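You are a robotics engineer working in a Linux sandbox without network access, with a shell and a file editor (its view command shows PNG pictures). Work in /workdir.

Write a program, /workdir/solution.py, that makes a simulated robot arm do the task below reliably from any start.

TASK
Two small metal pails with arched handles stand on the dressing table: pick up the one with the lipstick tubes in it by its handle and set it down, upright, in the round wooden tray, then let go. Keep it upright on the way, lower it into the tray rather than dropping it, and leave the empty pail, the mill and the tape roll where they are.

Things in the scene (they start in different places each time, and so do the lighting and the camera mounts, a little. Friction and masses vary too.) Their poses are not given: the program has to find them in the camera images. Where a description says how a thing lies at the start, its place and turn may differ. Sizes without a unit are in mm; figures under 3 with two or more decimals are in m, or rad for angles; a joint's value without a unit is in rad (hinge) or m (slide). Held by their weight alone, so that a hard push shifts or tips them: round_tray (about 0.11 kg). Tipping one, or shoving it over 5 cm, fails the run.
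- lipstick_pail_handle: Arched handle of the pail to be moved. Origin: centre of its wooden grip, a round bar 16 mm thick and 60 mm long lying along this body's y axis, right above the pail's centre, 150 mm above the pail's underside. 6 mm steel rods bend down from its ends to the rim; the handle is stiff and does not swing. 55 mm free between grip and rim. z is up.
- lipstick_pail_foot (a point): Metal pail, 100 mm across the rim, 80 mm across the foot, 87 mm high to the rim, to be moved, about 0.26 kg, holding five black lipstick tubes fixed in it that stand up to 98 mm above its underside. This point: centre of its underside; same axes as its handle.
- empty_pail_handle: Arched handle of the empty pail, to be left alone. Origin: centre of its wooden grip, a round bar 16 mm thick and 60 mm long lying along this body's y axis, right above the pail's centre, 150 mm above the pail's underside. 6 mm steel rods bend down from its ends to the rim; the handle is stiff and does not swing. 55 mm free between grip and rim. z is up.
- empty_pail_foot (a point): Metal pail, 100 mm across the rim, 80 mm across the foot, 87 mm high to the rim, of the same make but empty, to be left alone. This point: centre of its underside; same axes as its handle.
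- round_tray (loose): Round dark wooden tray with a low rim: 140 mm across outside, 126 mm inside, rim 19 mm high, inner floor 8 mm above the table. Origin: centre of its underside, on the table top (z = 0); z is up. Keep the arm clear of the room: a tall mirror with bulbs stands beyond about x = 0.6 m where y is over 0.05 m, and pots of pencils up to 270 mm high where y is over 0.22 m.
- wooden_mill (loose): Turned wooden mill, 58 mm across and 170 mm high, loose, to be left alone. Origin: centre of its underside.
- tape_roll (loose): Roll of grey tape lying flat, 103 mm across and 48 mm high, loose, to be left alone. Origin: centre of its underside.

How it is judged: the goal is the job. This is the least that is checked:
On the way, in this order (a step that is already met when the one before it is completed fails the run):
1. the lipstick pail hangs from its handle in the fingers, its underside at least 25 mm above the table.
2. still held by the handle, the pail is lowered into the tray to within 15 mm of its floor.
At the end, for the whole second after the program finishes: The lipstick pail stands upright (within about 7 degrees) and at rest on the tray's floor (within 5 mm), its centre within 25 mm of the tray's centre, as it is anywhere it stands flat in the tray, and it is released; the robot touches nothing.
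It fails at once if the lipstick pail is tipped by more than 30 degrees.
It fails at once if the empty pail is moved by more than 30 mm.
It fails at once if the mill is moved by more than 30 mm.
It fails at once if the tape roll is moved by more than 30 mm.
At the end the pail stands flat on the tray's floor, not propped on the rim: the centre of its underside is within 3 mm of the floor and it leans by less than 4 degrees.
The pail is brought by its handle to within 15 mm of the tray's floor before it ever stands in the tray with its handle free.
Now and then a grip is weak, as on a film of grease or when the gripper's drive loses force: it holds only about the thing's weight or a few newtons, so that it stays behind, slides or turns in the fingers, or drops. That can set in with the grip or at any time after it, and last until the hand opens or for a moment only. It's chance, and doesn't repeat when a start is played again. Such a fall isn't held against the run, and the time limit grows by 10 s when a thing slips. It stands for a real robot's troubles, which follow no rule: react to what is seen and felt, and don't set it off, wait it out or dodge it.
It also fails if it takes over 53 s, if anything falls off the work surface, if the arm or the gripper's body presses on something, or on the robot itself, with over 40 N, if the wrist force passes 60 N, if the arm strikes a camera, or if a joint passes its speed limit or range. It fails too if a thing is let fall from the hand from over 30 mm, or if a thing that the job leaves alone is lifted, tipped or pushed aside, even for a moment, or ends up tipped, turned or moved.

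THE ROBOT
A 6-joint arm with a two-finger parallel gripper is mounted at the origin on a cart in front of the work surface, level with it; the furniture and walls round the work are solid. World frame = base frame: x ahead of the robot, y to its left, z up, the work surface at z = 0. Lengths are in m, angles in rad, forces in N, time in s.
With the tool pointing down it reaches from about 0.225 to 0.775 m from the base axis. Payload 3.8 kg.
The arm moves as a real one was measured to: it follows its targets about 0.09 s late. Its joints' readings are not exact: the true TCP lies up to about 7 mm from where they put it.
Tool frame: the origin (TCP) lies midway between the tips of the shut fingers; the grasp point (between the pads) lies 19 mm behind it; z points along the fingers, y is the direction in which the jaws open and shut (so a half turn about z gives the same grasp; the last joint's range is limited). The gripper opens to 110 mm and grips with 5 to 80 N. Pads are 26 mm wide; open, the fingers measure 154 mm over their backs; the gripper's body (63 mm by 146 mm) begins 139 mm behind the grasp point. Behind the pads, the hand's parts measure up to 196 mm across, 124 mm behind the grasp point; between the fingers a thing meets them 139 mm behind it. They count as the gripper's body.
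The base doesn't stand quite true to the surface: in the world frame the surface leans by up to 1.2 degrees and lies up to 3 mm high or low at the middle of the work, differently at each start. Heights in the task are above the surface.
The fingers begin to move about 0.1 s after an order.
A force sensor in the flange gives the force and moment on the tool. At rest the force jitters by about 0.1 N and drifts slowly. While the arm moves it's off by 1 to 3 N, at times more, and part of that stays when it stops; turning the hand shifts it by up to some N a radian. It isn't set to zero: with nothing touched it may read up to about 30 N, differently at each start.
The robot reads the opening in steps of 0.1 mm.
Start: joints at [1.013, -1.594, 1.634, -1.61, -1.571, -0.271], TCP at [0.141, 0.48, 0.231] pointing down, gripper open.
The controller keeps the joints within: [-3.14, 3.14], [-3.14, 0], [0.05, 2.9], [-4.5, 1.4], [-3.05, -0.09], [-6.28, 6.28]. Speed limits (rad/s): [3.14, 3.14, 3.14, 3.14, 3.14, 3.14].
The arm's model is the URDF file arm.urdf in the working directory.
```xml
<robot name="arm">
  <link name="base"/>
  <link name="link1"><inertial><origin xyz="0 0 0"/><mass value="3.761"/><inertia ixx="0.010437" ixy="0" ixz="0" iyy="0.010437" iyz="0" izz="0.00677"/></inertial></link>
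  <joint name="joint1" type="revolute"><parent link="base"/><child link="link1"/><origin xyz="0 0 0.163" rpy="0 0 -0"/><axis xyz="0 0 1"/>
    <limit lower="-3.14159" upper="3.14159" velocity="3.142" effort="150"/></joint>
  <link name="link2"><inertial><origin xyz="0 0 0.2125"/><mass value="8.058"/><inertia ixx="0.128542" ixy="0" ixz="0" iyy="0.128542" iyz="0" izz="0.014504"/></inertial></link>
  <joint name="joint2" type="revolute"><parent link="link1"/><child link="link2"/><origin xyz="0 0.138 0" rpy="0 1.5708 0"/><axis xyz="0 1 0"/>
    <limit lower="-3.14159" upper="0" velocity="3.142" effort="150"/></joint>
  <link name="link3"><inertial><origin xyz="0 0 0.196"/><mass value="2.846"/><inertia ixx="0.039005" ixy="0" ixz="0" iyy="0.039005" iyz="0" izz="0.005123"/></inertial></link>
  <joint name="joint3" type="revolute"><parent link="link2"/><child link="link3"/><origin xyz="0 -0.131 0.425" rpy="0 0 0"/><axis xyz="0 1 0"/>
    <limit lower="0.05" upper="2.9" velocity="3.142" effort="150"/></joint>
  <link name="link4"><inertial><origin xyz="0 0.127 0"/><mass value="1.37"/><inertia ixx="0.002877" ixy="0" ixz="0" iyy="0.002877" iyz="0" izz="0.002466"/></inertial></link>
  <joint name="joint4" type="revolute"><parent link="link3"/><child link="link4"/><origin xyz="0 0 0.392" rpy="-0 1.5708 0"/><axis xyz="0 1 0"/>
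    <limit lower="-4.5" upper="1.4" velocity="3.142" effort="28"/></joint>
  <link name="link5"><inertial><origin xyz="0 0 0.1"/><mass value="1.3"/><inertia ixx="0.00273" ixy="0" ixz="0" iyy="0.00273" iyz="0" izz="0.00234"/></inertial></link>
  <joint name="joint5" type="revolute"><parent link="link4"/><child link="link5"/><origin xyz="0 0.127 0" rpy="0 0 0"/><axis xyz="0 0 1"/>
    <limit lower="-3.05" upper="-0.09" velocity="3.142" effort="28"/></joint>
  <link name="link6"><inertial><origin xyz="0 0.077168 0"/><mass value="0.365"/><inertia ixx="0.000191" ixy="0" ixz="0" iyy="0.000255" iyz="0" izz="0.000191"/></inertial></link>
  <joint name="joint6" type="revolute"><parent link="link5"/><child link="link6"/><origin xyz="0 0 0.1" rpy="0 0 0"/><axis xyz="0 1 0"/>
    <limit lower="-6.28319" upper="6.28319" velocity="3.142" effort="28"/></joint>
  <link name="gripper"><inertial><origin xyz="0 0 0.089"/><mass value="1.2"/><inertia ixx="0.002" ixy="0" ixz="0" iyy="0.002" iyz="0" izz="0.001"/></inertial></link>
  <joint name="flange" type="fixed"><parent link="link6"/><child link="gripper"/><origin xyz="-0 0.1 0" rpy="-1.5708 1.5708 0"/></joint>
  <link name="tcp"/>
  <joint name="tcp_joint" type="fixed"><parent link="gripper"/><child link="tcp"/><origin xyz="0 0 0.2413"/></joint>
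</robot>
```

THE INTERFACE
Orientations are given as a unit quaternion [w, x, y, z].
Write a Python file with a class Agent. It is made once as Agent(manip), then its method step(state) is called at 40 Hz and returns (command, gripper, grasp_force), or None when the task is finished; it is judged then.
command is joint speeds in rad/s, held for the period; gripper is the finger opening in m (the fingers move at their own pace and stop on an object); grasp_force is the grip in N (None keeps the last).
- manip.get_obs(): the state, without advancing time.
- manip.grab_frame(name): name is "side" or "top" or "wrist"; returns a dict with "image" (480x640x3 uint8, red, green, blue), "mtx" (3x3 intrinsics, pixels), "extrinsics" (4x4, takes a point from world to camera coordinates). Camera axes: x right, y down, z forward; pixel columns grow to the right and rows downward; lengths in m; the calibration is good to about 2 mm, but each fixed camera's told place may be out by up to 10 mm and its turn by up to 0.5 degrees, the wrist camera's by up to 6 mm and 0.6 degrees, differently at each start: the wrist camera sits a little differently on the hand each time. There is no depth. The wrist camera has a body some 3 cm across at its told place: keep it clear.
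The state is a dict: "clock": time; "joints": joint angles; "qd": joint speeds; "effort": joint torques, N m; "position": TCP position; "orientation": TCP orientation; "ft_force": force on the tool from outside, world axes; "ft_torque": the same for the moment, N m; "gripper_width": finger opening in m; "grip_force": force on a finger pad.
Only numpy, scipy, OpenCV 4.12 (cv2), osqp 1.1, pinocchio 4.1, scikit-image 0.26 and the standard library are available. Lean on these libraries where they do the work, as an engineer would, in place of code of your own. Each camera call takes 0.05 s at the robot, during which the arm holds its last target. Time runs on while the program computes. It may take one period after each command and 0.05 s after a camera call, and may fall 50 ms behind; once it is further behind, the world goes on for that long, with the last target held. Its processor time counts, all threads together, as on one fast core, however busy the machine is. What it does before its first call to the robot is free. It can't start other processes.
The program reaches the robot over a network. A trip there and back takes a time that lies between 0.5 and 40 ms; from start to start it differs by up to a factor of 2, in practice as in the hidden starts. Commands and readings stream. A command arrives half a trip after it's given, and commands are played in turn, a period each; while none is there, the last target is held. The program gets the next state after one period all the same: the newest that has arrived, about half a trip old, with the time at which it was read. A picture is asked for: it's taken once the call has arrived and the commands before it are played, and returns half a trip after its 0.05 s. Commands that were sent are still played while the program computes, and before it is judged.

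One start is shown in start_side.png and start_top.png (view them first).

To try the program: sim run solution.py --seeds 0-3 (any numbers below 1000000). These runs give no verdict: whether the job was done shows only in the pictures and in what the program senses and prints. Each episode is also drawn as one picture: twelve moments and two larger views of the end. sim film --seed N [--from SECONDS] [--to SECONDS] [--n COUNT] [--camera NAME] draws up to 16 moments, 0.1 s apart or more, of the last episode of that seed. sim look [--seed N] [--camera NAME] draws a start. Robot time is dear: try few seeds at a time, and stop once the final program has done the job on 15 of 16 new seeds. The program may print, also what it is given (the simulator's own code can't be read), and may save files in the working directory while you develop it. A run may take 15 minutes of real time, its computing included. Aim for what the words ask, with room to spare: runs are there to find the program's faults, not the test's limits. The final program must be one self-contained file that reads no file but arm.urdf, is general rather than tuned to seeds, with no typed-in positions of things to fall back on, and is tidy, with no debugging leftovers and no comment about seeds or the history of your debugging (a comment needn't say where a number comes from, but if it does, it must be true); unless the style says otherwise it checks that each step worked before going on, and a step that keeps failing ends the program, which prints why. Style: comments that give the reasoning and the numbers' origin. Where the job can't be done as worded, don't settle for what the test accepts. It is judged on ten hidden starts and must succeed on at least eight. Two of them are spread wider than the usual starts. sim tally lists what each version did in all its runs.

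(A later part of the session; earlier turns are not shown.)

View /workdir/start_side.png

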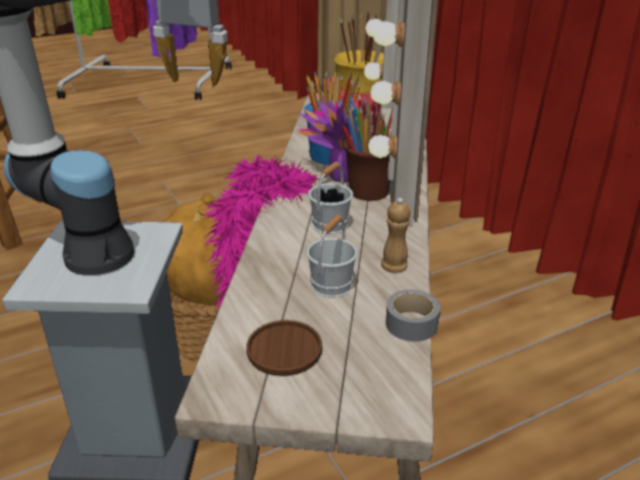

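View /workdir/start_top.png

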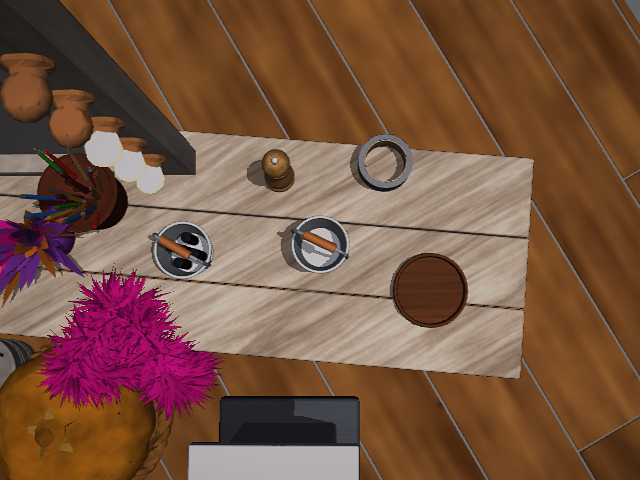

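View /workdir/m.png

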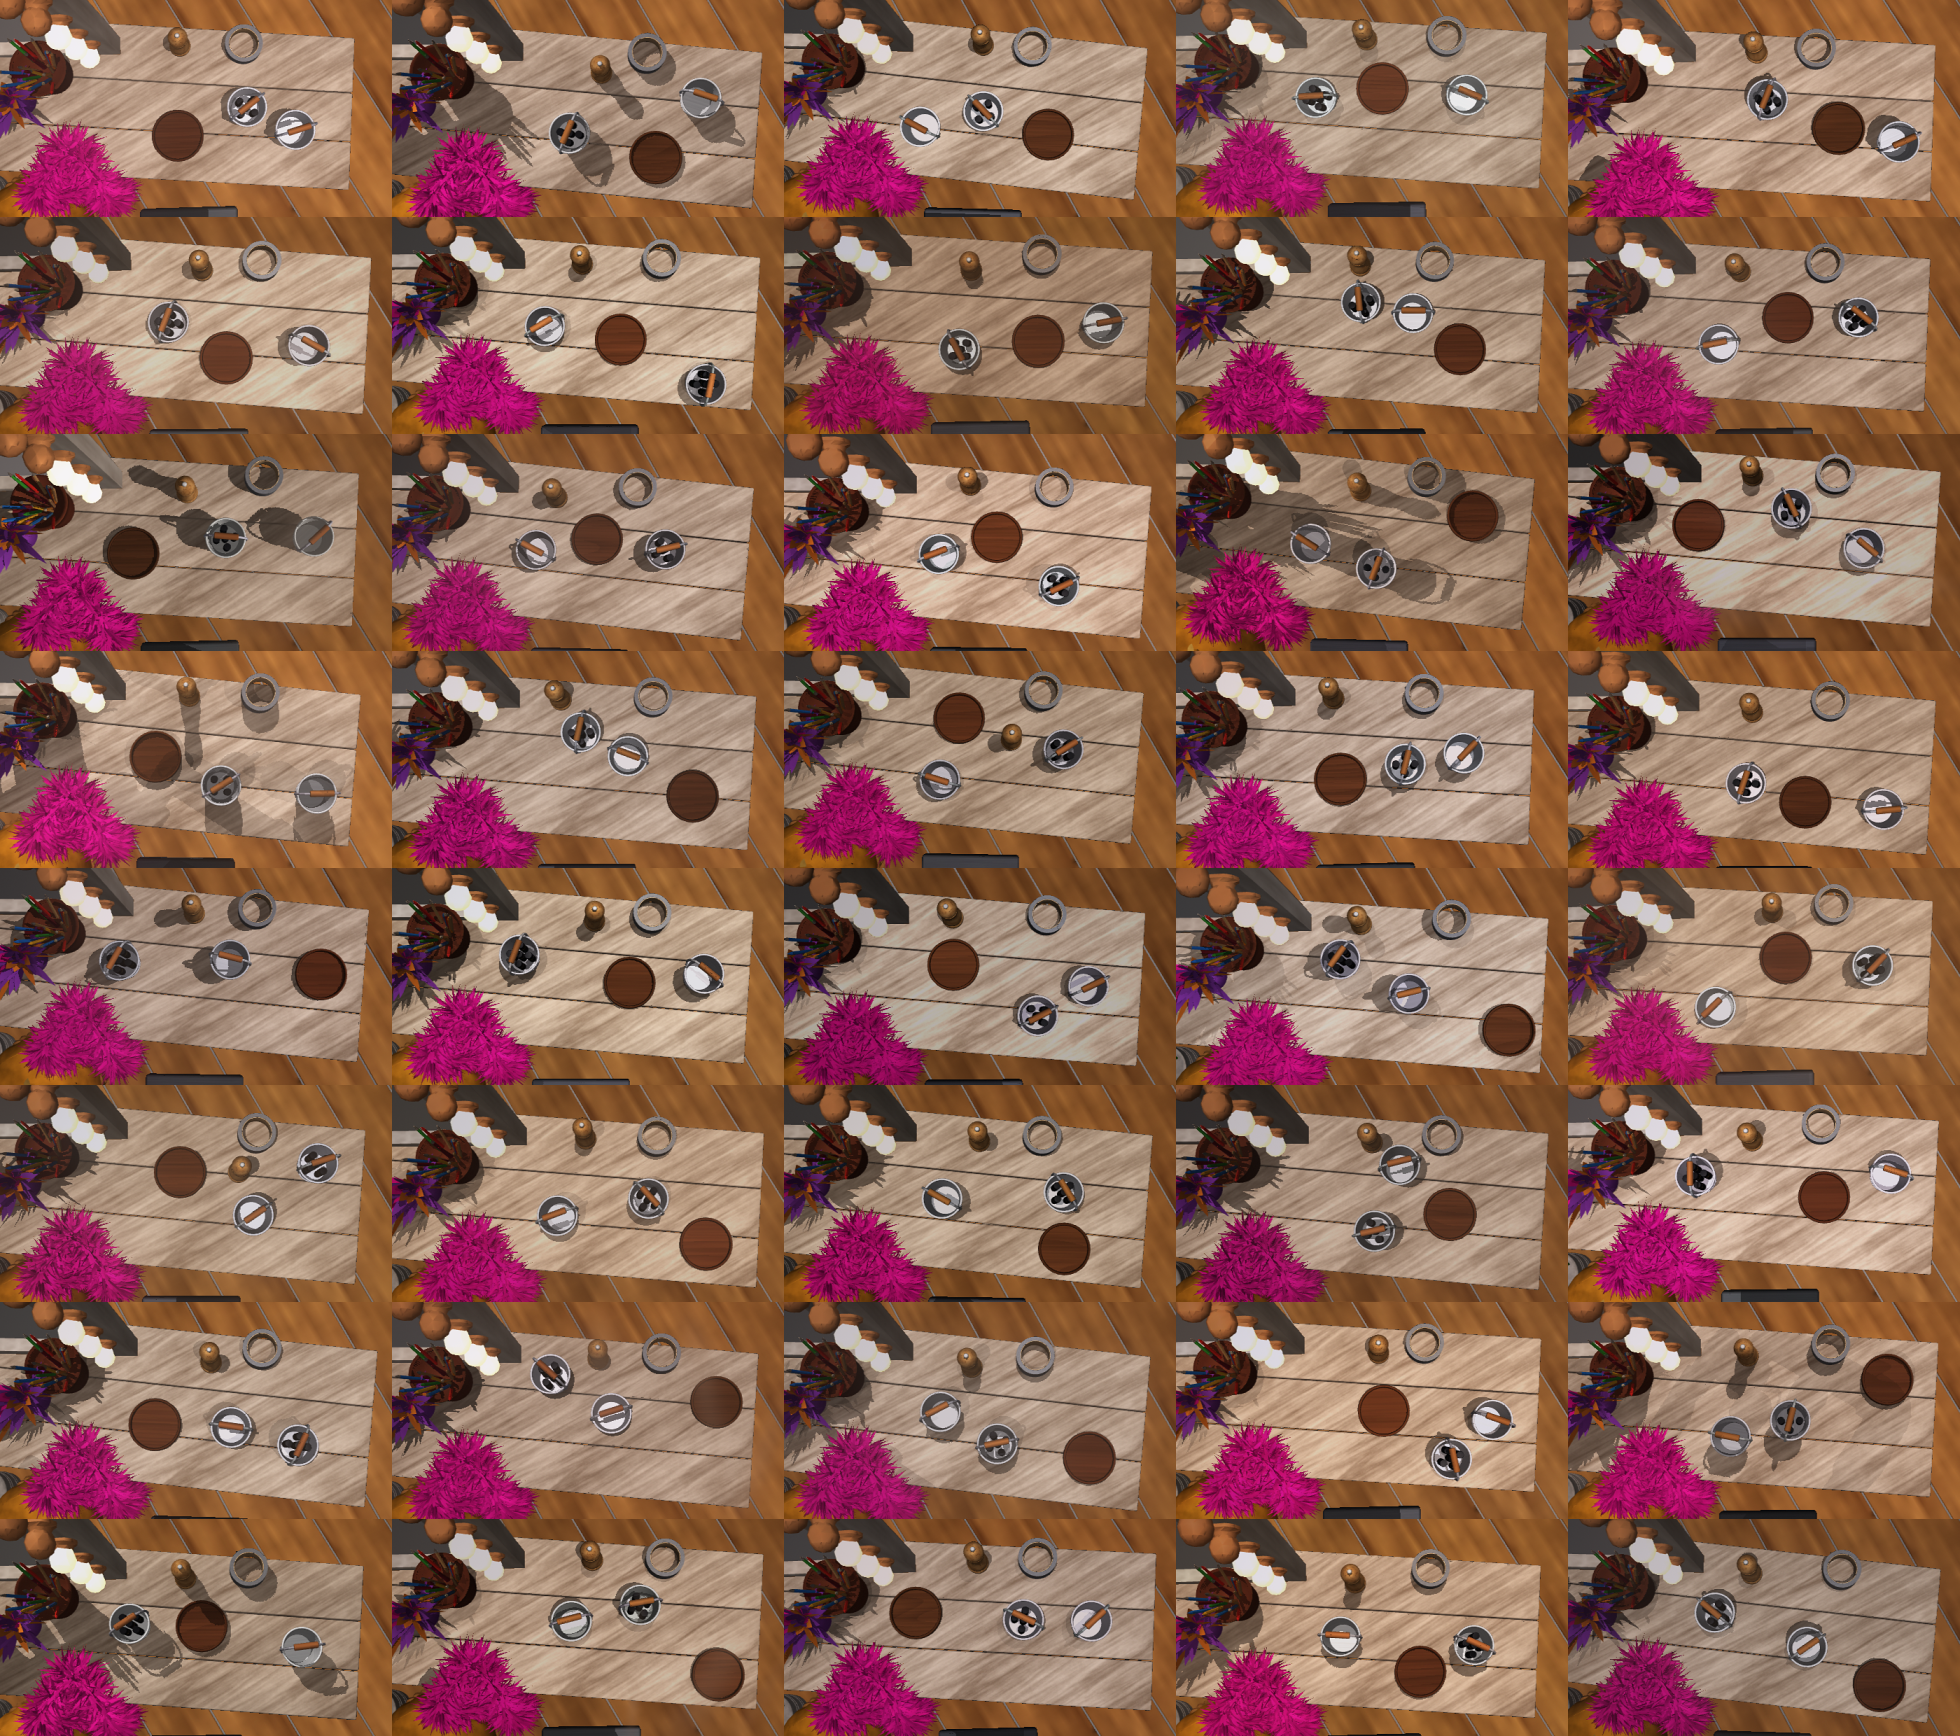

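```bash
cd /workdir; python -c "
import cv2,numpy as np
r=[]
for s in (20,23,25,17,11,41):
    i=cv2.imread(f'tops/{s}.png')[90:400,0:560]; f=cv2.GaussianBlur(i.astype('f4'),(0,0),.7)+4
    w=np.log(f[...,2]/f[...,0]); rg=np.log(f[...,2]/f[...,1])
    c=lambda a,lo,hi:cv2.applyColorMap(np.clip((a-lo)/(hi-lo)*255,0,255).astype('u1'),cv2.COLORMAP_TURBO)
    r.append(np.hstack([i,c(w,-.2,1.4),c(rg,-.1,.9)]))
cv2.imwrite('m.png',np.vstack(r))
import pickle,glob
for p in sorted(glob.glob('d/p_*')):
    st,F=pickle.load(open(p,'rb'));print(np.linalg.inv(F['top']['extrinsics'])[:3,3])
# bulbs: triangulate from the second probe
st,F=pickle.load(open(sorted(glob.glob('d/p_*'))[1],'rb'))
P=[F[n]['mtx']@F[n]['extrinsics'][:3] for n in('top','side')]
for a,b in [((147,175),(376,138)),((127,162),(380,84)),((102,142),(378,24)),((190,168),(405,218))]:
    X=cv2.triangulatePoints(*P,np.float64(a),np.float64(b));print((X[:3]/X[3]).T.round(3))
"
```

View /workdir/m.png

```text
[ 0.45072447 -0.08816624  1.41737529]
[ 0.43292838 -0.09641767  1.42663   ]
[[0.624 0.191 0.2  ]]
[[0.627 0.191 0.327]]
[[0.626 0.19  0.457]]
[[0.68  0.155 0.005]]
```

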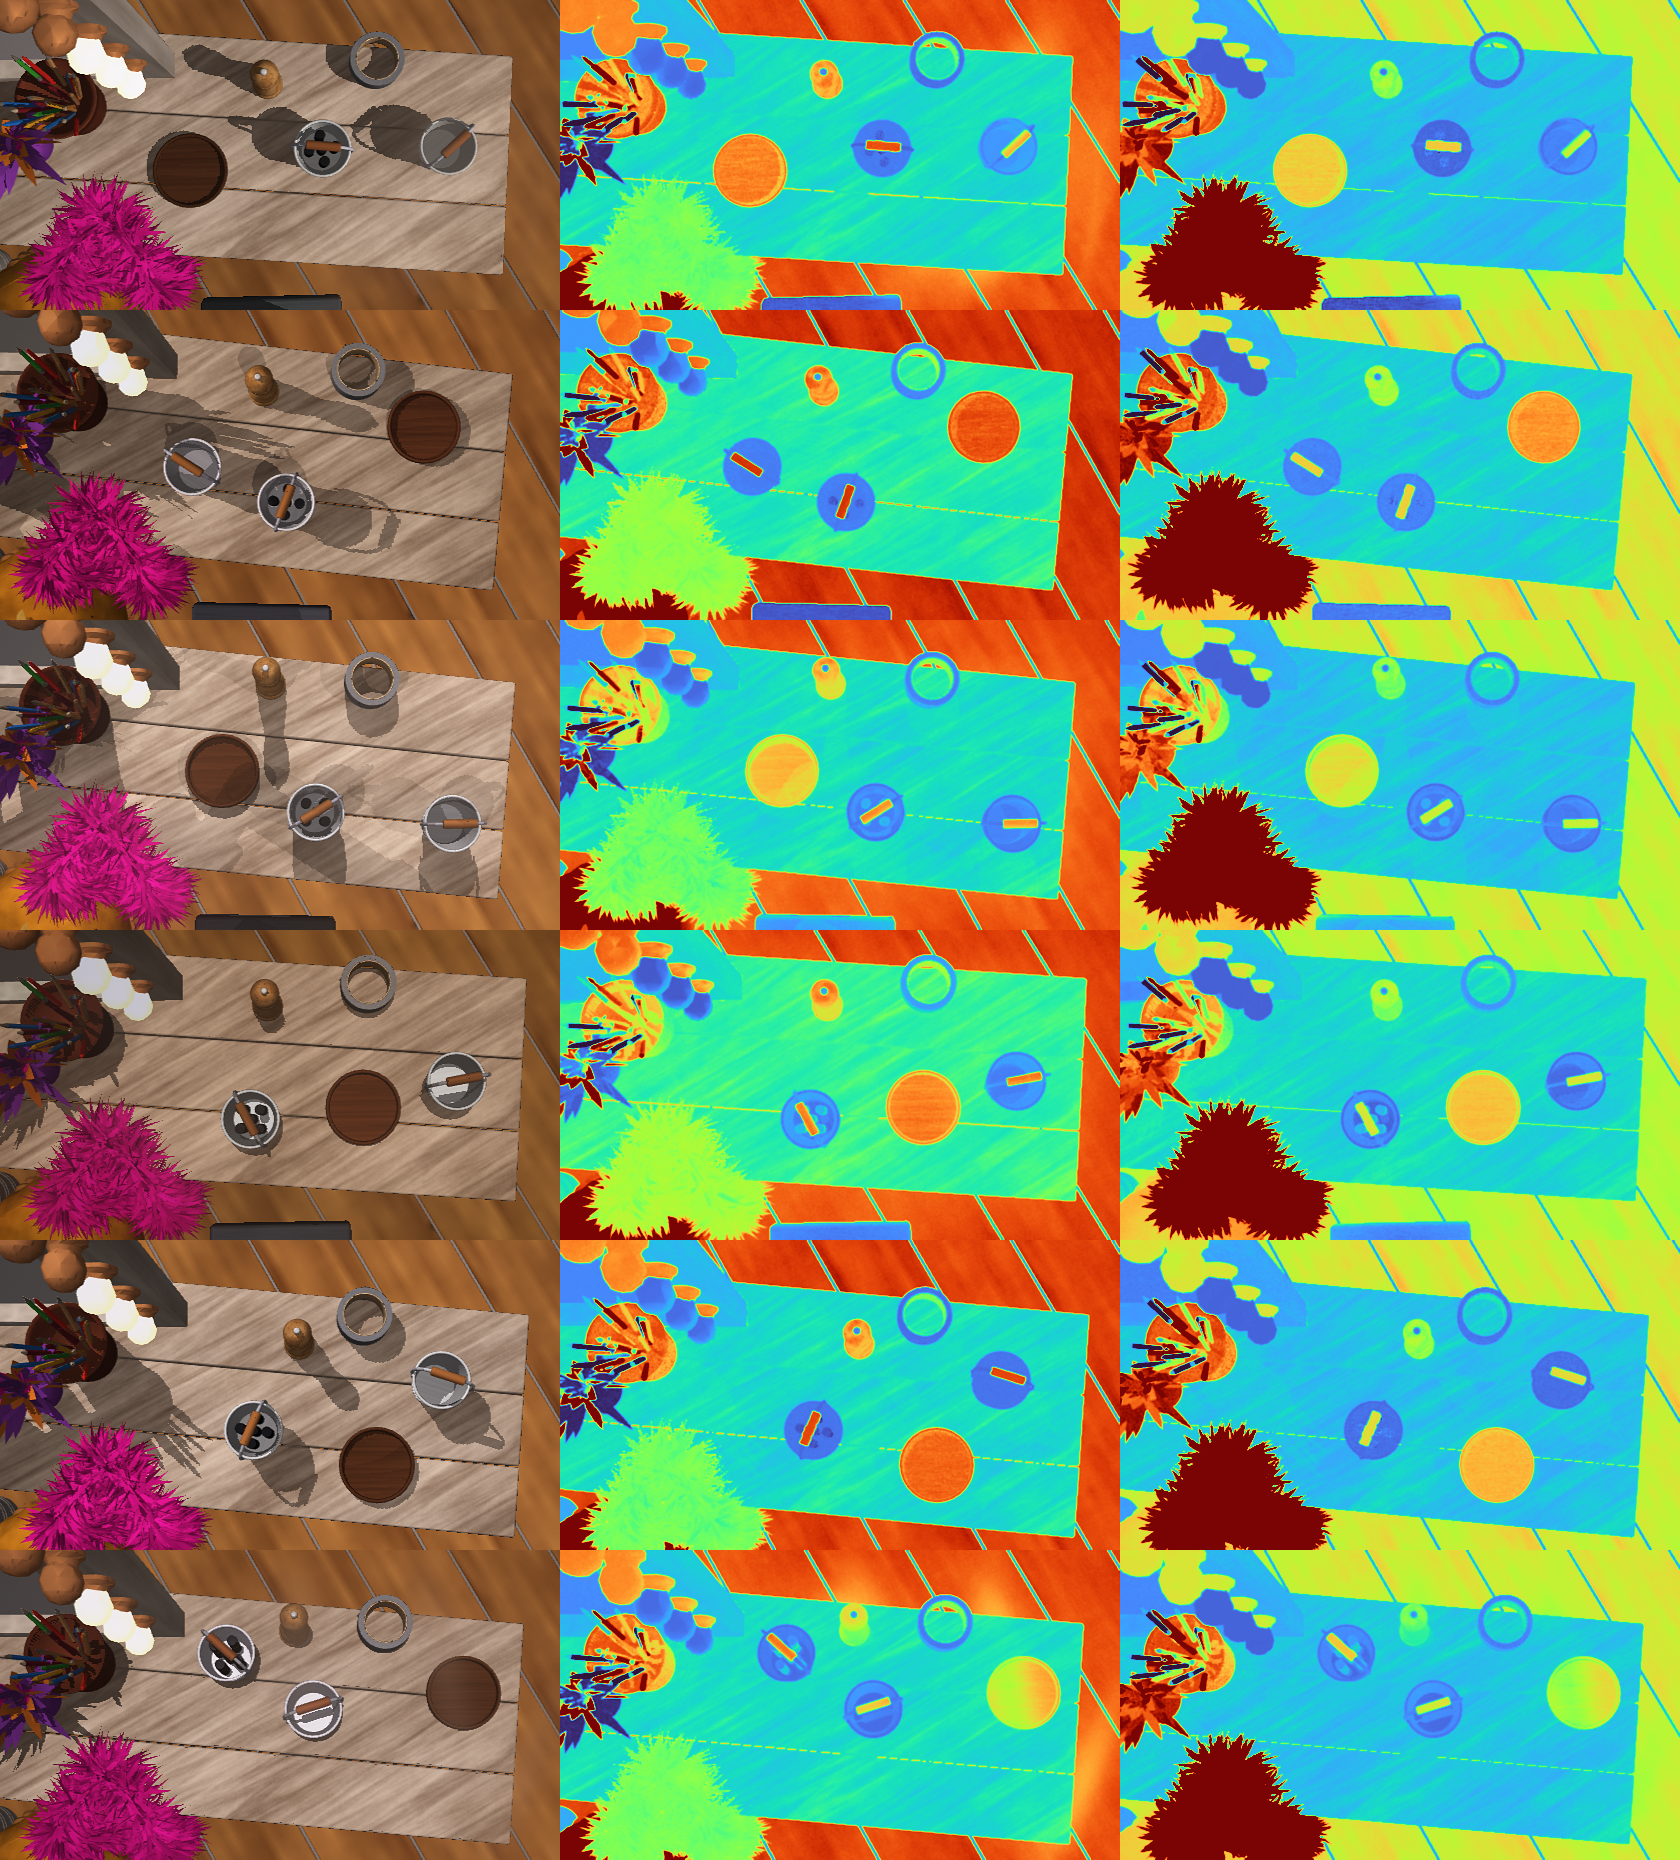

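```bash
cd /workdir; cat > core.py <<'E'
import os
from dataclasses import dataclass

import cv2
import numpy as np
import pinocchio as pin
from scipy import ndimage
from scipy.optimize import least_squares
from scipy.spatial.transform import Rotation
from skimage.graph import MCP_Geometric

cv2.setNumThreads(1)
DT=1/40
RIM_R,RIM_Z,FOOT_R=.05,.087,.04
GRIP_R,GRIP_HALF,GRIP_Z=.008,.03,.15
TRAY_R,TRAY_RIM_Z,TRAY_FLOOR_Z=.07,.019,.008
CELL=.002
class Grid:
    def __init__(self, low, high):
        self.low = np.asarray(low, float)
        n = np.round((np.asarray(high) - self.low) / CELL).astype(int) + 1
        self.xy = self.low + CELL * np.moveaxis(np.indices(n), 0, -1)
    def cell(self, xy):
        return tuple(np.clip(np.round((xy - self.low) / CELL).astype(int), 0, np.array(self.xy.shape[:2]) - 1))
class View:
    def __init__(self, frame):
        self.K = np.asarray(frame["mtx"]); self.E=np.array(frame["extrinsics"])
        rgb = cv2.GaussianBlur(frame["image"].astype(np.float32), (0, 0), 0.7) + 4
        self.warmth = np.log(rgb[..., 0] / rgb[..., 2])
        self.pink = np.log(rgb[..., 2] / rgb[..., 1])
        self.bright = rgb.mean(2)
    def project(self, p):
        h = (p @ self.E[:3, :3].T + self.E[:3, 3]) @ self.K.T
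        return h[..., :2] / h[..., 2:]
    def sample(self, ch, uv):
        uv=uv.astype(np.float32)
        return cv2.remap(ch, uv, None, cv2.INTER_LINEAR, borderValue=float('nan'))
    def plan(self, ch, grid, z):
        return self.sample(ch, self.project(np.dstack([grid.xy, np.full(grid.xy.shape[:2], z)])))
def ring_mean(mask, r0, r1):
    n = int(r1 / CELL) + 1
    r = CELL * np.hypot(*np.mgrid[-n:n + 1, -n:n + 1])
    k = ((r >= r0) & (r <= r1)).astype(np.float32)
    return cv2.filter2D(mask.astype(np.float32), -1, k / k.sum(), borderType=cv2.BORDER_CONSTANT)
def coarse(v):
    g=Grid((.2,-.65),(.85,.35))
    w=v.plan(v.warmth,g,0); 
    w0=np.median(w[(w>.1)&(w<.7)&(v.plan(v.pink,g,0)<.1)])
    w=v.plan(v.warmth,g,TRAY_RIM_Z); warm=(w>w0+.17)&(v.plan(v.pink,g,TRAY_RIM_Z)<.1)
    s=ring_mean(warm,0,.066)-ring_mean(warm,.074,.084)
    s[g.xy[...,1]>.22]=0
    i=np.unravel_index(s.argmax(),s.shape); tray=g.xy[i],s[i]
    grey=v.plan(v.warmth,g,RIM_Z)<w0-.17
    warm=v.plan(v.warmth,g,GRIP_Z)>w0+.17
    s=ring_mean(grey,.034,.048)-ring_mean(grey,.055,.064)
    s=s*(ring_mean(grey,0,.032)>.4)*(ring_mean(warm,0,.007)>.6)
    P=[]
    for k in range(3):
        i=np.unravel_index(s.argmax(),s.shape); c=g.xy[i]; d=np.linalg.norm(g.xy-c,axis=2)
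        pts=g.xy[warm&(d<.035)]-c
        a=np.linalg.eigh(pts.T@pts)[1][:,1]
        b=v.plan(v.bright,g,.095)[(d<.035)&grey]
        rim=np.percentile(v.plan(v.bright,g,RIM_Z)[(d>.044)&(d<.052)],75)
        P.append((c,s[i],np.arctan2(a[1],a[0]),np.percentile(b,15)/rim)); s[d<.08]=0
    return w0,tray,P
class Arm:
    def __init__(self):
        self.model = pin.buildModelFromUrdf("/workdir/arm.urdf"); self.data = self.model.createData(); self.tcp = self.model.getFrameId("tcp")
    def fk(self,q):
        pin.framesForwardKinematics(self.model,self.data,q); return self.data.oMf[self.tcp].copy()
    def ik(self,T,q):
        for _ in range(3):
            e=pin.log6(self.fk(q).actInv(T)).vector
            q=q+np.linalg.solve(pin.computeFrameJacobian(self.model,self.data,q,self.tcp),e)
        return q
def down(p,yaw): return pin.SE3(Rotation.from_euler('ZX',[yaw,np.pi]).as_matrix(),np.array(p,float))
E
cat > t1.py <<'E'
from core import *
import pickle,glob
st,F=pickle.load(open(sorted(glob.glob('d/p_*'))[1],'rb'))
np.set_printoptions(precision=3,suppress=True)
for s in range(10,50):
    f=dict(F['top'],image=cv2.imread(f'tops/{s}.png')[...,::-1])
    w0,t,P=coarse(View(f))
    print(s,'%.2f'%w0,t[0],'%.2f'%t[1],*['| %s %.2f dark %.2f'%(p[0],p[1],p[3]) for p in P])
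E
python t1.py
cat core.py > probe2.py; cat >> probe2.py <<'E'
import pickle,time
class Agent:
    def __init__(s,m): s.m=m; s.arm=Arm(); s.g=s.run(); s.w=.07; s.log=[]; s.fr=[]; s.f=25
    def step(s,st):
        s.st=st
        try: c=next(s.g)
        except StopIteration:
            pickle.dump((s.fr,s.log),open(f'/workdir/d/w_{time.time_ns()}.pkl','wb')); return None
        s.log.append((st,s.q.copy())); return c,s.w,s.f
    def move(s,p,yaw,T):
        p0=s.arm.fk(s.q).translation; y0=s.yaw; n=int(T/DT)
        for i in range(1,n+1):
            u=i/n; u=u**3*(10-15*u+6*u*u)
            q=s.arm.ik(down(p0+(p-p0)*u,y0+(yaw-y0)*u),s.q); c=(q-s.q)/DT; s.q=q; yield c
        s.yaw=yaw
    def look(s):
        for i in range(12): yield np.zeros(6)
        s.fr.append((s.st,s.m.grab_frame('wrist')))
    def run(s):
        s.q=np.array(s.st['joints']); R=s.arm.fk(s.q).rotation; s.yaw=np.arctan2(R[1,0],R[0,0])
        f=s.m.grab_frame('top'); s.fr.append((s.st,f))
        w0,t,P=coarse(View(f)); p=min(P[:2],key=lambda p:p[3]); g=(p[2]+np.pi/2)%np.pi-np.pi/2
        yield from s.move(np.array([.25,.3,.32]),s.yaw,1.2)
        yield from s.move(np.r_[t[0],.22],g-np.pi/2,1.8); yield from s.look()
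        yield from s.move(np.r_[t[0],.22],g,1.2); yield from s.look()
        yield from s.move(np.r_[p[0],.22],g,1.4); yield from s.look()
        yield from s.move(np.r_[p[0],.18],g,.6); yield from s.look()
E
sim run probe2.py --seeds 23,25
```

```text
10 0.32 [0.45  0.032] 1.00 | [ 0.524 -0.152] 0.98 dark 0.32 | [ 0.466 -0.274] 0.95 dark 0.45 | [0.674 0.244] 0.24 dark 1.01
11 0.30 [ 0.394 -0.198] 0.99 | [0.458 0.028] 0.99 dark 0.15 | [ 0.544 -0.308] 0.94 dark 0.44 | [0.722 0.33 ] 0.30 dark 0.78
12 0.28 [ 0.454 -0.196] 0.99 | [ 0.514 -0.026] 0.99 dark 0.25 | [0.474 0.134] 0.96 dark 0.45 | [0.746 0.328] 0.27 dark 0.89
13 0.29 [ 0.576 -0.046] 1.00 | [ 0.554 -0.262] 0.97 dark 0.52 | [0.546 0.124] 0.89 dark 0.30 | [0.73  0.342] 0.25 dark 0.98
14 0.32 [ 0.47  -0.212] 1.00 | [ 0.546 -0.028] 0.97 dark 0.19 | [ 0.436 -0.358] 0.91 dark 0.43 | [0.66  0.232] 0.26 dark 0.99
15 0.30 [ 0.438 -0.098] 0.99 | [ 0.47  -0.308] 0.55 dark 0.77 | [0.518 0.048] 0.37 dark 0.44 | [0.736 0.338] 0.27 dark 0.97
16 0.29 [ 0.488 -0.106] 1.00 | [ 0.372 -0.318] 0.99 dark 0.09 | [0.518 0.092] 0.98 dark 0.36 | [0.742 0.318] 0.30 dark 0.81
17 0.40 [ 0.484 -0.172] 0.99 | [0.462 0.032] 0.98 dark 0.31 | [ 0.526 -0.334] 0.91 dark 0.41 | [0.688 0.228] 0.25 dark 0.99
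18 0.32 [ 0.462 -0.248] 1.00 | [ 0.552 -0.124] 1.00 dark 0.51 | [0.582 0.008] 0.96 dark 0.14 | [0.734 0.316] 0.28 dark 0.81
19 0.31 [ 0.544 -0.08 ] 1.00 | [ 0.538 -0.26 ] 0.98 dark 0.10 | [0.472 0.098] 0.97 dark 0.53 | [0.72 0.34] 0.24 dark 0.92
20 0.31 [0.494 0.152] 0.99 | [ 0.53  -0.096] 1.00 dark 0.16 | [ 0.534 -0.322] 0.62 dark 0.53 | [0.674 0.24 ] 0.23 dark 1.01
21 0.28 [ 0.532 -0.04 ] 1.00 | [ 0.502 -0.218] 0.95 dark 0.29 | [0.502 0.116] 0.76 dark 0.53 | [0.716 0.34 ] 0.24 dark 0.96
22 0.32 [ 0.536 -0.062] 1.00 | [ 0.41  -0.222] 0.99 dark 0.18 | [0.49  0.088] 0.97 dark 0.38 | [0.66  0.214] 0.24 dark 1.05
23 0.36 [ 0.594 -0.286] 1.00 | [ 0.454 -0.028] 1.00 dark 0.19 | [0.518 0.138] 0.95 dark 0.46 | [0.692 0.234] 0.23 dark 1.06
24 0.28 [0.57  0.158] 1.00 | [ 0.506 -0.276] 0.98 dark 0.33 | [ 0.608 -0.088] 0.97 dark 0.19 | [0.746 0.32 ] 0.27 dark 0.91
25 0.31 [0.53  0.092] 0.99 | [ 0.456 -0.084] 1.00 dark 0.43 | [ 0.434 -0.326] 0.94 dark 0.50 | [0.744 0.338] 0.25 dark 0.87
26 0.26 [ 0.426 -0.296] 0.99 | [ 0.53  -0.122] 1.00 dark 0.52 | [ 0.592 -0.002] 0.94 dark 0.30 | [0.722 0.346] 0.26 dark 1.00
27 0.31 [0.634 0.038] 1.00 | [0.47  0.084] 0.97 dark 0.45 | [ 0.546 -0.234] 0.96 dark 0.18 | [0.24  0.116] 0.25 dark 0.37
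28 0.25 [0.47  0.066] 1.00 | [ 0.51  -0.102] 0.98 dark 0.24 | [ 0.538 -0.254] 0.94 dark 0.37 | [0.244 0.112] 0.14 dark 0.57
29 0.33 [ 0.41  -0.128] 0.99 | [0.46  0.028] 1.00 dark 0.18 | [ 0.394 -0.324] 0.93 dark 0.39 | [0.662 0.22 ] 0.24 dark 0.99
30 0.28 [ 0.528 -0.35 ] 1.00 | [ 0.564 -0.106] 1.00 dark 0.41 | [0.756 0.314] 0.27 dark 1.01 | [0.57  0.164] 0.25 dark 0.40
31 0.30 [ 0.506 -0.128] 0.99 | [ 0.526 -0.314] 0.96 dark 0.30 | [0.576 0.154] 0.94 dark 0.10 | [0.746 0.332] 0.27 dark 0.84
32 0.25 [0.554 0.054] 1.00 | [ 0.42  -0.168] 0.99 dark 0.20 | [ 0.496 -0.296] 0.91 dark 0.32 | [0.722 0.344] 0.28 dark 0.99
33 0.23 [ 0.384 -0.378] 0.98 | [ 0.478 -0.114] 1.00 dark 0.59 | [0.564 0.062] 0.98 dark 0.11 | [0.688 0.33 ] 0.24 dark 0.99
34 0.35 [ 0.572 -0.076] 1.00 | [0.44  0.104] 0.96 dark 0.55 | [ 0.536 -0.29 ] 0.43 dark 0.51 | [0.684 0.234] 0.24 dark 0.99
35 0.31 [0.58  0.026] 1.00 | [ 0.466 -0.166] 0.99 dark 0.74 | [ 0.592 -0.332] 0.80 dark 0.48 | [0.726 0.34 ] 0.26 dark 0.92
36 0.34 [ 0.388 -0.33 ] 0.99 | [0.464 0.06 ] 0.97 dark 0.42 | [ 0.508 -0.176] 0.96 dark 0.39 | [0.722 0.316] 0.30 dark 0.73
37 0.31 [ 0.38 -0.24] 0.99 | [ 0.524 -0.234] 0.99 dark 0.17 | [0.508 0.078] 0.96 dark 0.36 | [0.712 0.326] 0.26 dark 0.76
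38 0.30 [ 0.468 -0.22 ] 0.99 | [ 0.596 -0.09 ] 0.99 dark 0.39 | [ 0.424 -0.024] 0.98 dark 0.29 | [0.722 0.336] 0.28 dark 0.92
39 0.29 [ 0.514 -0.178] 0.99 | [0.566 0.154] 0.94 dark 0.09 | [ 0.57  -0.342] 0.93 dark 0.40 | [0.738 0.322] 0.24 dark 0.80
40 0.29 [0.486 0.098] 0.99 | [ 0.478 -0.108] 1.00 dark 0.63 | [ 0.434 -0.276] 0.95 dark 0.31 | [0.744 0.318] 0.34 dark 0.70
41 0.31 [ 0.546 -0.36 ] 1.00 | [ 0.514 -0.08 ] 1.00 dark 0.59 | [0.61  0.076] 0.90 dark 0.30 | [0.716 0.336] 0.25 dark 0.87
42 0.27 [ 0.398 -0.302] 1.00 | [0.516 0.084] 0.97 dark 0.45 | [ 0.436 -0.062] 0.97 dark 0.43 | [0.73  0.342] 0.28 dark 0.99
43 0.37 [ 0.526 -0.048] 0.99 | [ 0.396 -0.222] 0.99 dark 0.12 | [ 0.494 -0.326] 0.93 dark 0.36 | [0.676 0.222] 0.23 dark 1.05
44 0.33 [ 0.604 -0.346] 1.00 | [ 0.496 -0.088] 1.00 dark 0.17 | [0.454 0.068] 0.97 dark 0.60 | [0.676 0.216] 0.24 dark 1.00
45 0.32 [ 0.526 -0.032] 1.00 | [ 0.47 -0.29] 0.95 dark 0.56 | [0.528 0.15 ] 0.94 dark 0.11 | [0.712 0.344] 0.28 dark 1.00
46 0.33 [ 0.4   -0.364] 0.99 | [0.538 0.024] 0.98 dark 0.44 | [ 0.576 -0.154] 0.96 dark 0.21 | [0.752 0.32 ] 0.29 dark 0.82
47 0.27 [0.56  0.156] 1.00 | [ 0.542 -0.13 ] 0.99 dark 0.20 | [ 0.538 -0.304] 0.93 dark 0.44 | [0.73 0.34] 0.28 dark 0.97
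48 0.38 [ 0.406 -0.146] 0.99 | [0.498 0.062] 0.98 dark 0.42 | [ 0.474 -0.28 ] 0.96 dark 0.12 | [0.656 0.218] 0.23 dark 0.99
49 0.27 [ 0.372 -0.324] 0.99 | [ 0.472 -0.132] 1.00 dark 0.54 | [0.556 0.108] 0.90 dark 0.29 | [0.742 0.31 ] 0.33 dark 0.84
seed 23: ran (9.09 s, 0.11 s of it while the program computed)
  peaks (forces smoothed over 0.04 s; joint_speed as a share of its limit): {'wrist_N': 1.99, 'joint_speed': 0.78}
seed 25: ran (9.11 s, 0.12 s of it while the program computed)
  peaks (forces smoothed over 0.04 s; joint_speed as a share of its limit): {'wrist_N': 1.46, 'joint_speed': 0.78}
seed 23 drawn, picture: /workdir/pics/film_4_23.png
seed 25 drawn, picture: /workdir/pics/film_4_25.png
2 run
```

```bash
cd /workdir; cat > v.py <<'E'
from core import *
import pickle,glob
c=lambda a,lo,hi:cv2.applyColorMap(np.clip((a-lo)/(hi-lo)*255,0,255).astype('u1'),cv2.COLORMAP_TURBO)
r=[]
for p in sorted(glob.glob('d/w_*')):
    fr,log=pickle.load(open(p,'rb'))
    cr=lambda i:cv2.resize(i[110:350,160:480],None,fx=1.5,fy=1.5)
    r.append(np.hstack([cr(f['image'][...,::-1]) for _,f in fr[1:]]))
    r.append(np.hstack([cr(c(View(f).warmth,-.2,1.4)) for _,f in fr[1:]]))
    print(np.round([log[i][0]['joints']-log[i][1] for i in(131,191,259,-1)],5))
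    print(np.round([l[0]['ft_force'] for l in log[::10]],2))
st,F=pickle.load(open(sorted(glob.glob('d/p_*'))[1],'rb'))
a=[];b=[]
for s in (15,30,34,42,25,36):
    f=dict(F['top'],image=cv2.imread(f'tops/{s}.png')[...,::-1]);v=View(f)
    w0,t,P=coarse(v)
    for p in (P[:2] if s!=30 else P[::2]):
        u,w=v.project(np.r_[p[0],.087]).astype(int)
        cr=lambda i:cv2.resize(i[w-40:w+40,u-40:u+40],None,fx=2,fy=2)
        a.append(cr(f['image'][...,::-1]));b.append(cr(c(v.warmth,-.2,.6)))
cv2.imwrite('m.png',np.vstack(r+[np.hstack(a),np.hstack(b)]))
E
python v.py
```

View /workdir/m.png

```text
[[-2.00e-05  2.00e-05  1.00e-05 -1.00e-05  1.00e-05  1.30e-04]
 [-8.00e-05  3.10e-04 -4.30e-04  1.30e-04  0.00e+00 -6.00e-05]
 [-0.00e+00 -9.00e-05 -1.78e-03  1.86e-03  0.00e+00 -0.00e+00]
 [-0.00e+00  1.00e-05 -2.00e-05  4.00e-05 -1.00e-05 -0.00e+00]]
[[ -6.78   4.02  -0.71]
 [ -7.69   5.78  -1.31]
 [ -8.5    5.85  -1.39]
 [ -7.24   4.52  -0.76]
 [ -6.18   4.19  -0.96]
 [ -7.13   4.41  -0.32]
 [ -8.02   5.96  -0.03]
 [ -8.35   6.62  -1.24]
 [ -7.62   5.02   1.14]
 [ -8.12   5.49  -1.01]
 [ -5.75   3.64  -0.98]
 [ -5.41   3.16  -0.72]
 [ -6.65   3.99  -0.61]
 [ -6.64   4.45  -0.35]
 [ -7.74   4.45  -0.85]
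 [ -8.61   6.16  -0.79]
 [-10.57   9.42  -1.2 ]
 [-13.96   9.84  -0.35]
 [-15.65   9.5   -0.9 ]
 [-15.61   9.37  -0.82]
 [-14.57   8.54  -0.94]
 [-14.26   8.54  -1.57]
 [-14.86   8.99  -0.96]
 [-15.79   9.89  -0.39]
 [-15.4   10.33  -1.43]
 [-14.93   8.86  -0.89]
 [-15.21   8.69  -0.87]
 [-14.96   9.4    0.39]
 [-14.87   9.4   -2.01]
 [-14.93   9.23  -0.63]]
[[-1.00e-05  0.00e+00  0.00e+00  1.00e-05 -0.00e+00  1.40e-04]
 [ 1.70e-04  1.10e-04 -1.00e-04 -0.00e+00  1.00e-05  1.80e-04]
 [ 0.00e+00 -9.00e-05 -1.77e-03  1.86e-03  0.00e+00 -1.00e-05]
 [ 0.00e+00  2.00e-05 -2.00e-05  4.00e-05  0.00e+00 -0.00e+00]]
[[ 0.82 -4.31 -0.24]
 [-0.07 -2.69 -0.59]
 [-0.78 -2.11 -0.57]
 [ 0.24 -4.71 -0.45]
 [ 0.89 -5.63 -0.17]
 [ 0.45 -4.95  0.12]
 [-0.33 -3.25  0.98]
 [ 0.43 -2.83  1.71]
 [ 1.83 -3.23  0.72]
 [ 0.33 -4.58  0.13]
 [ 0.17 -4.46 -0.04]
 [ 0.81 -4.33  0.34]
 [-0.02 -4.16  0.38]
 [-0.23 -3.47  0.17]
 [-0.29 -3.25  0.01]
 [ 0.71 -3.21 -0.37]
 [-0.27 -3.67  0.89]
 [ 0.91 -4.01 -0.09]
 [ 0.53 -3.68  0.34]
 [ 0.48 -3.67  0.39]
 [ 1.02 -3.67 -0.42]
 [ 0.83 -3.92  0.03]
 [-0.01 -3.79  0.49]
 [-0.06 -4.49 -0.16]
 [ 0.65 -4.69  0.13]
 [ 0.9  -4.67 -0.13]
 [ 0.84 -4.65 -0.08]
 [ 1.23 -4.22  0.84]
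 [ 0.56 -4.72 -0.17]
 [ 0.49 -4.08  0.37]]
```

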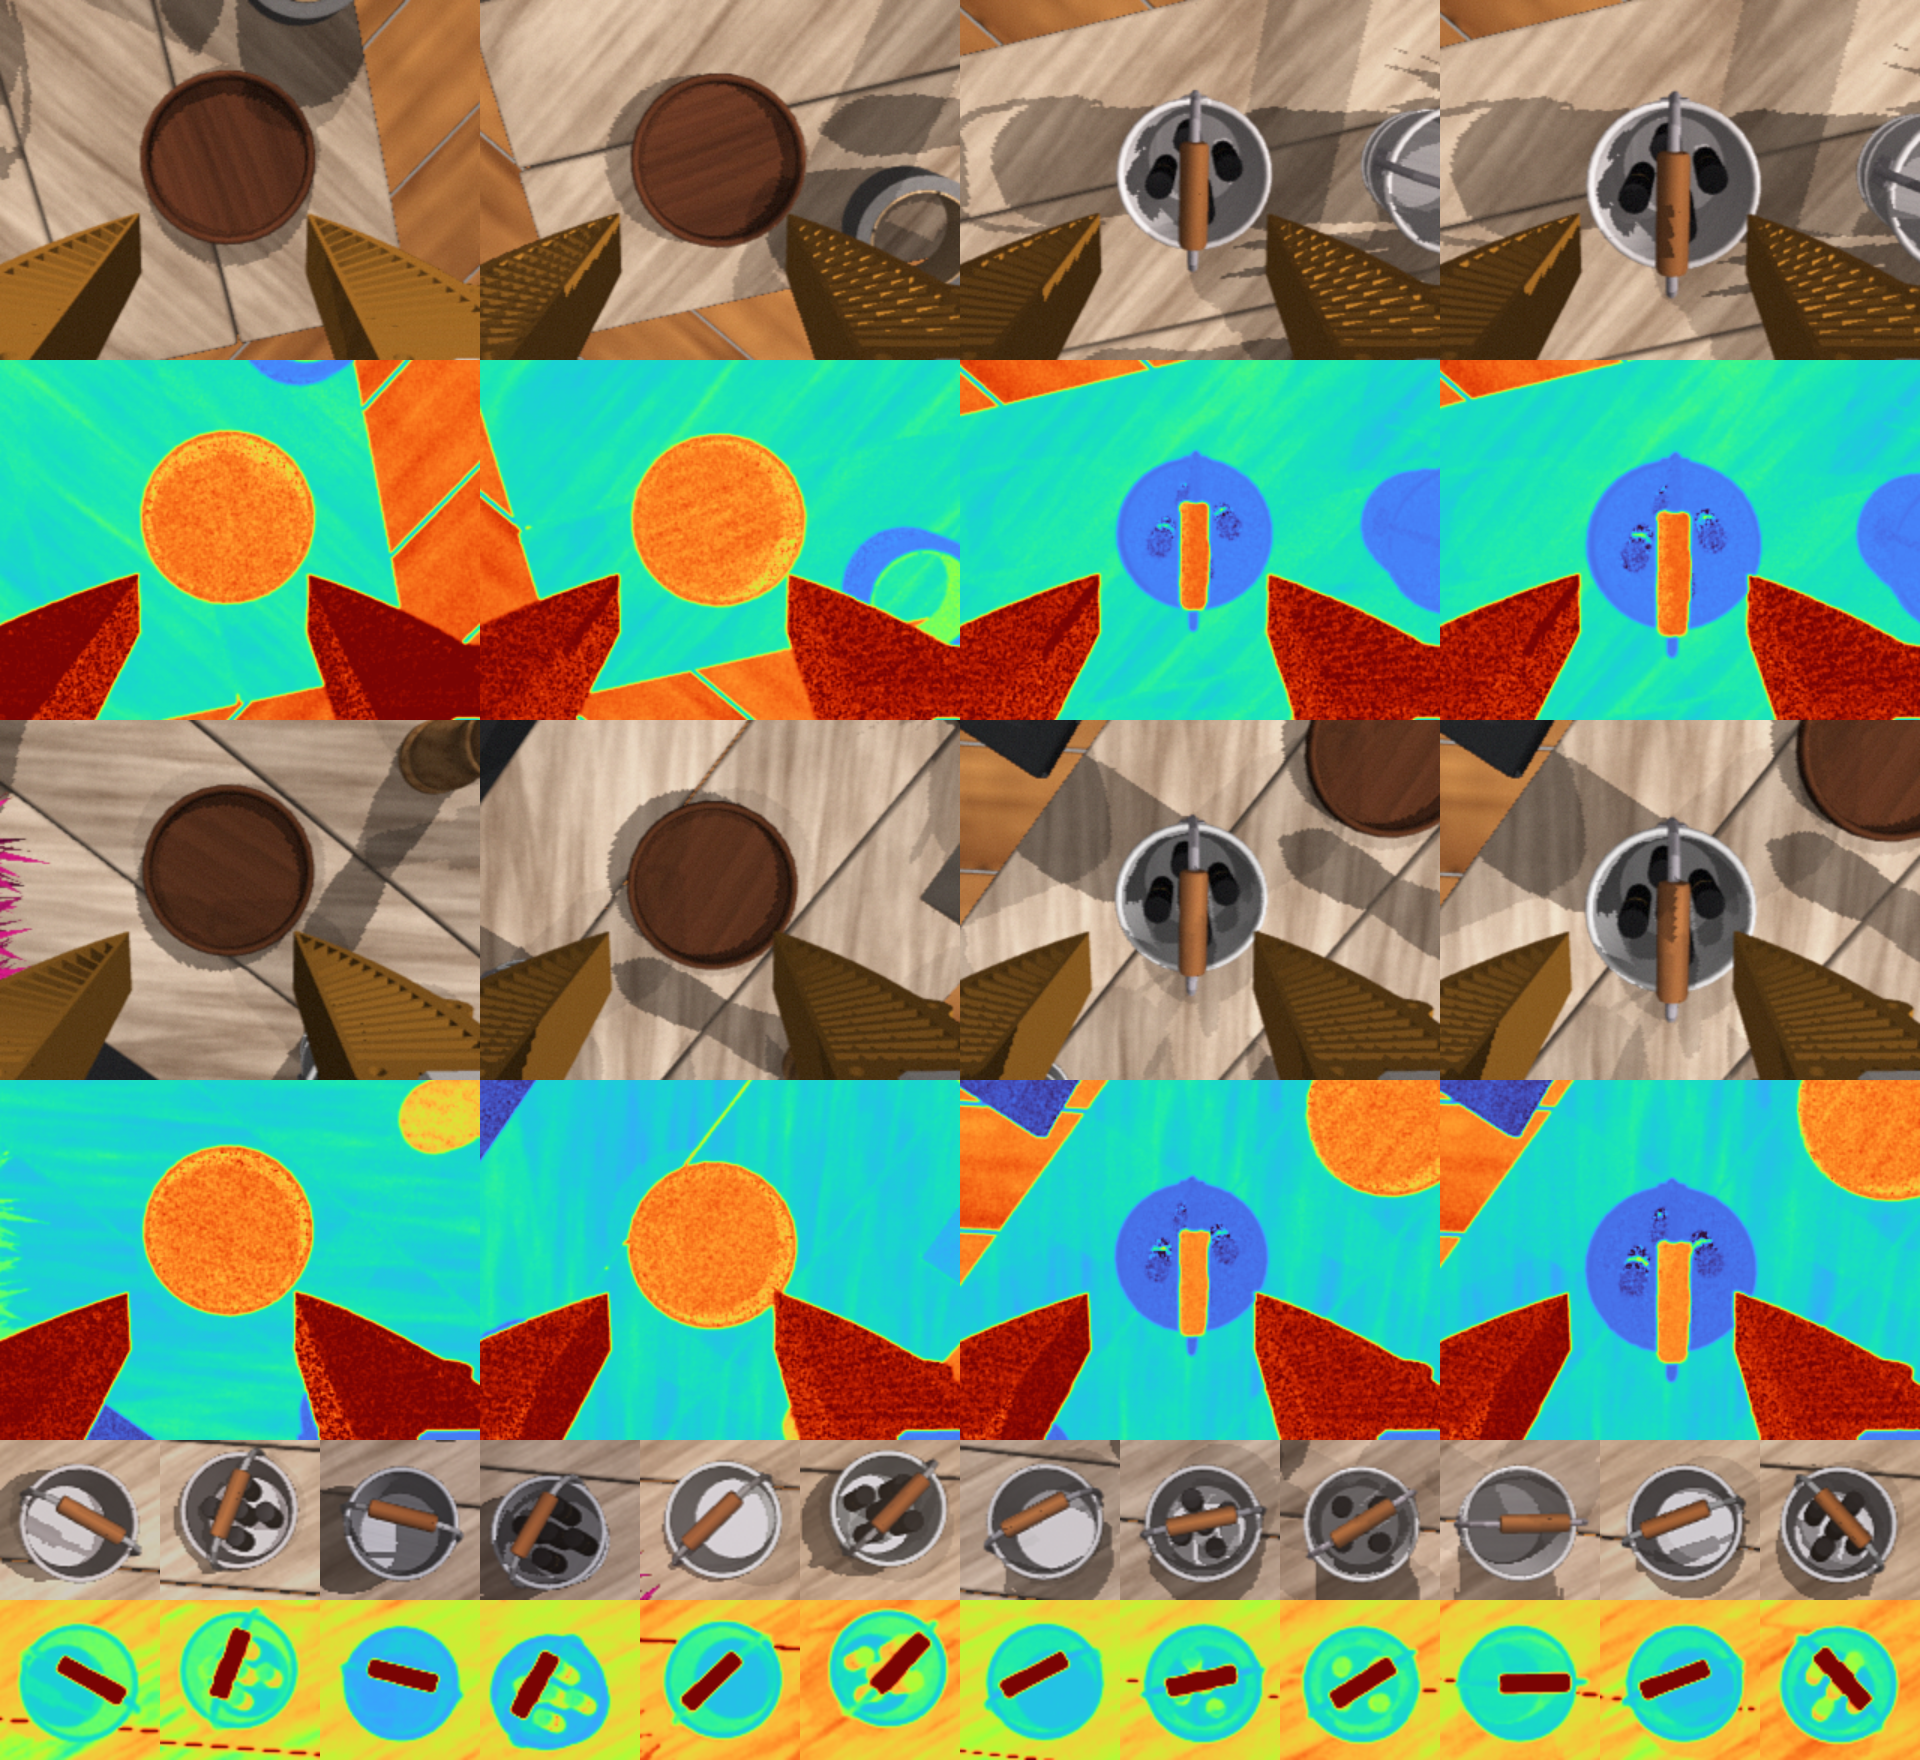

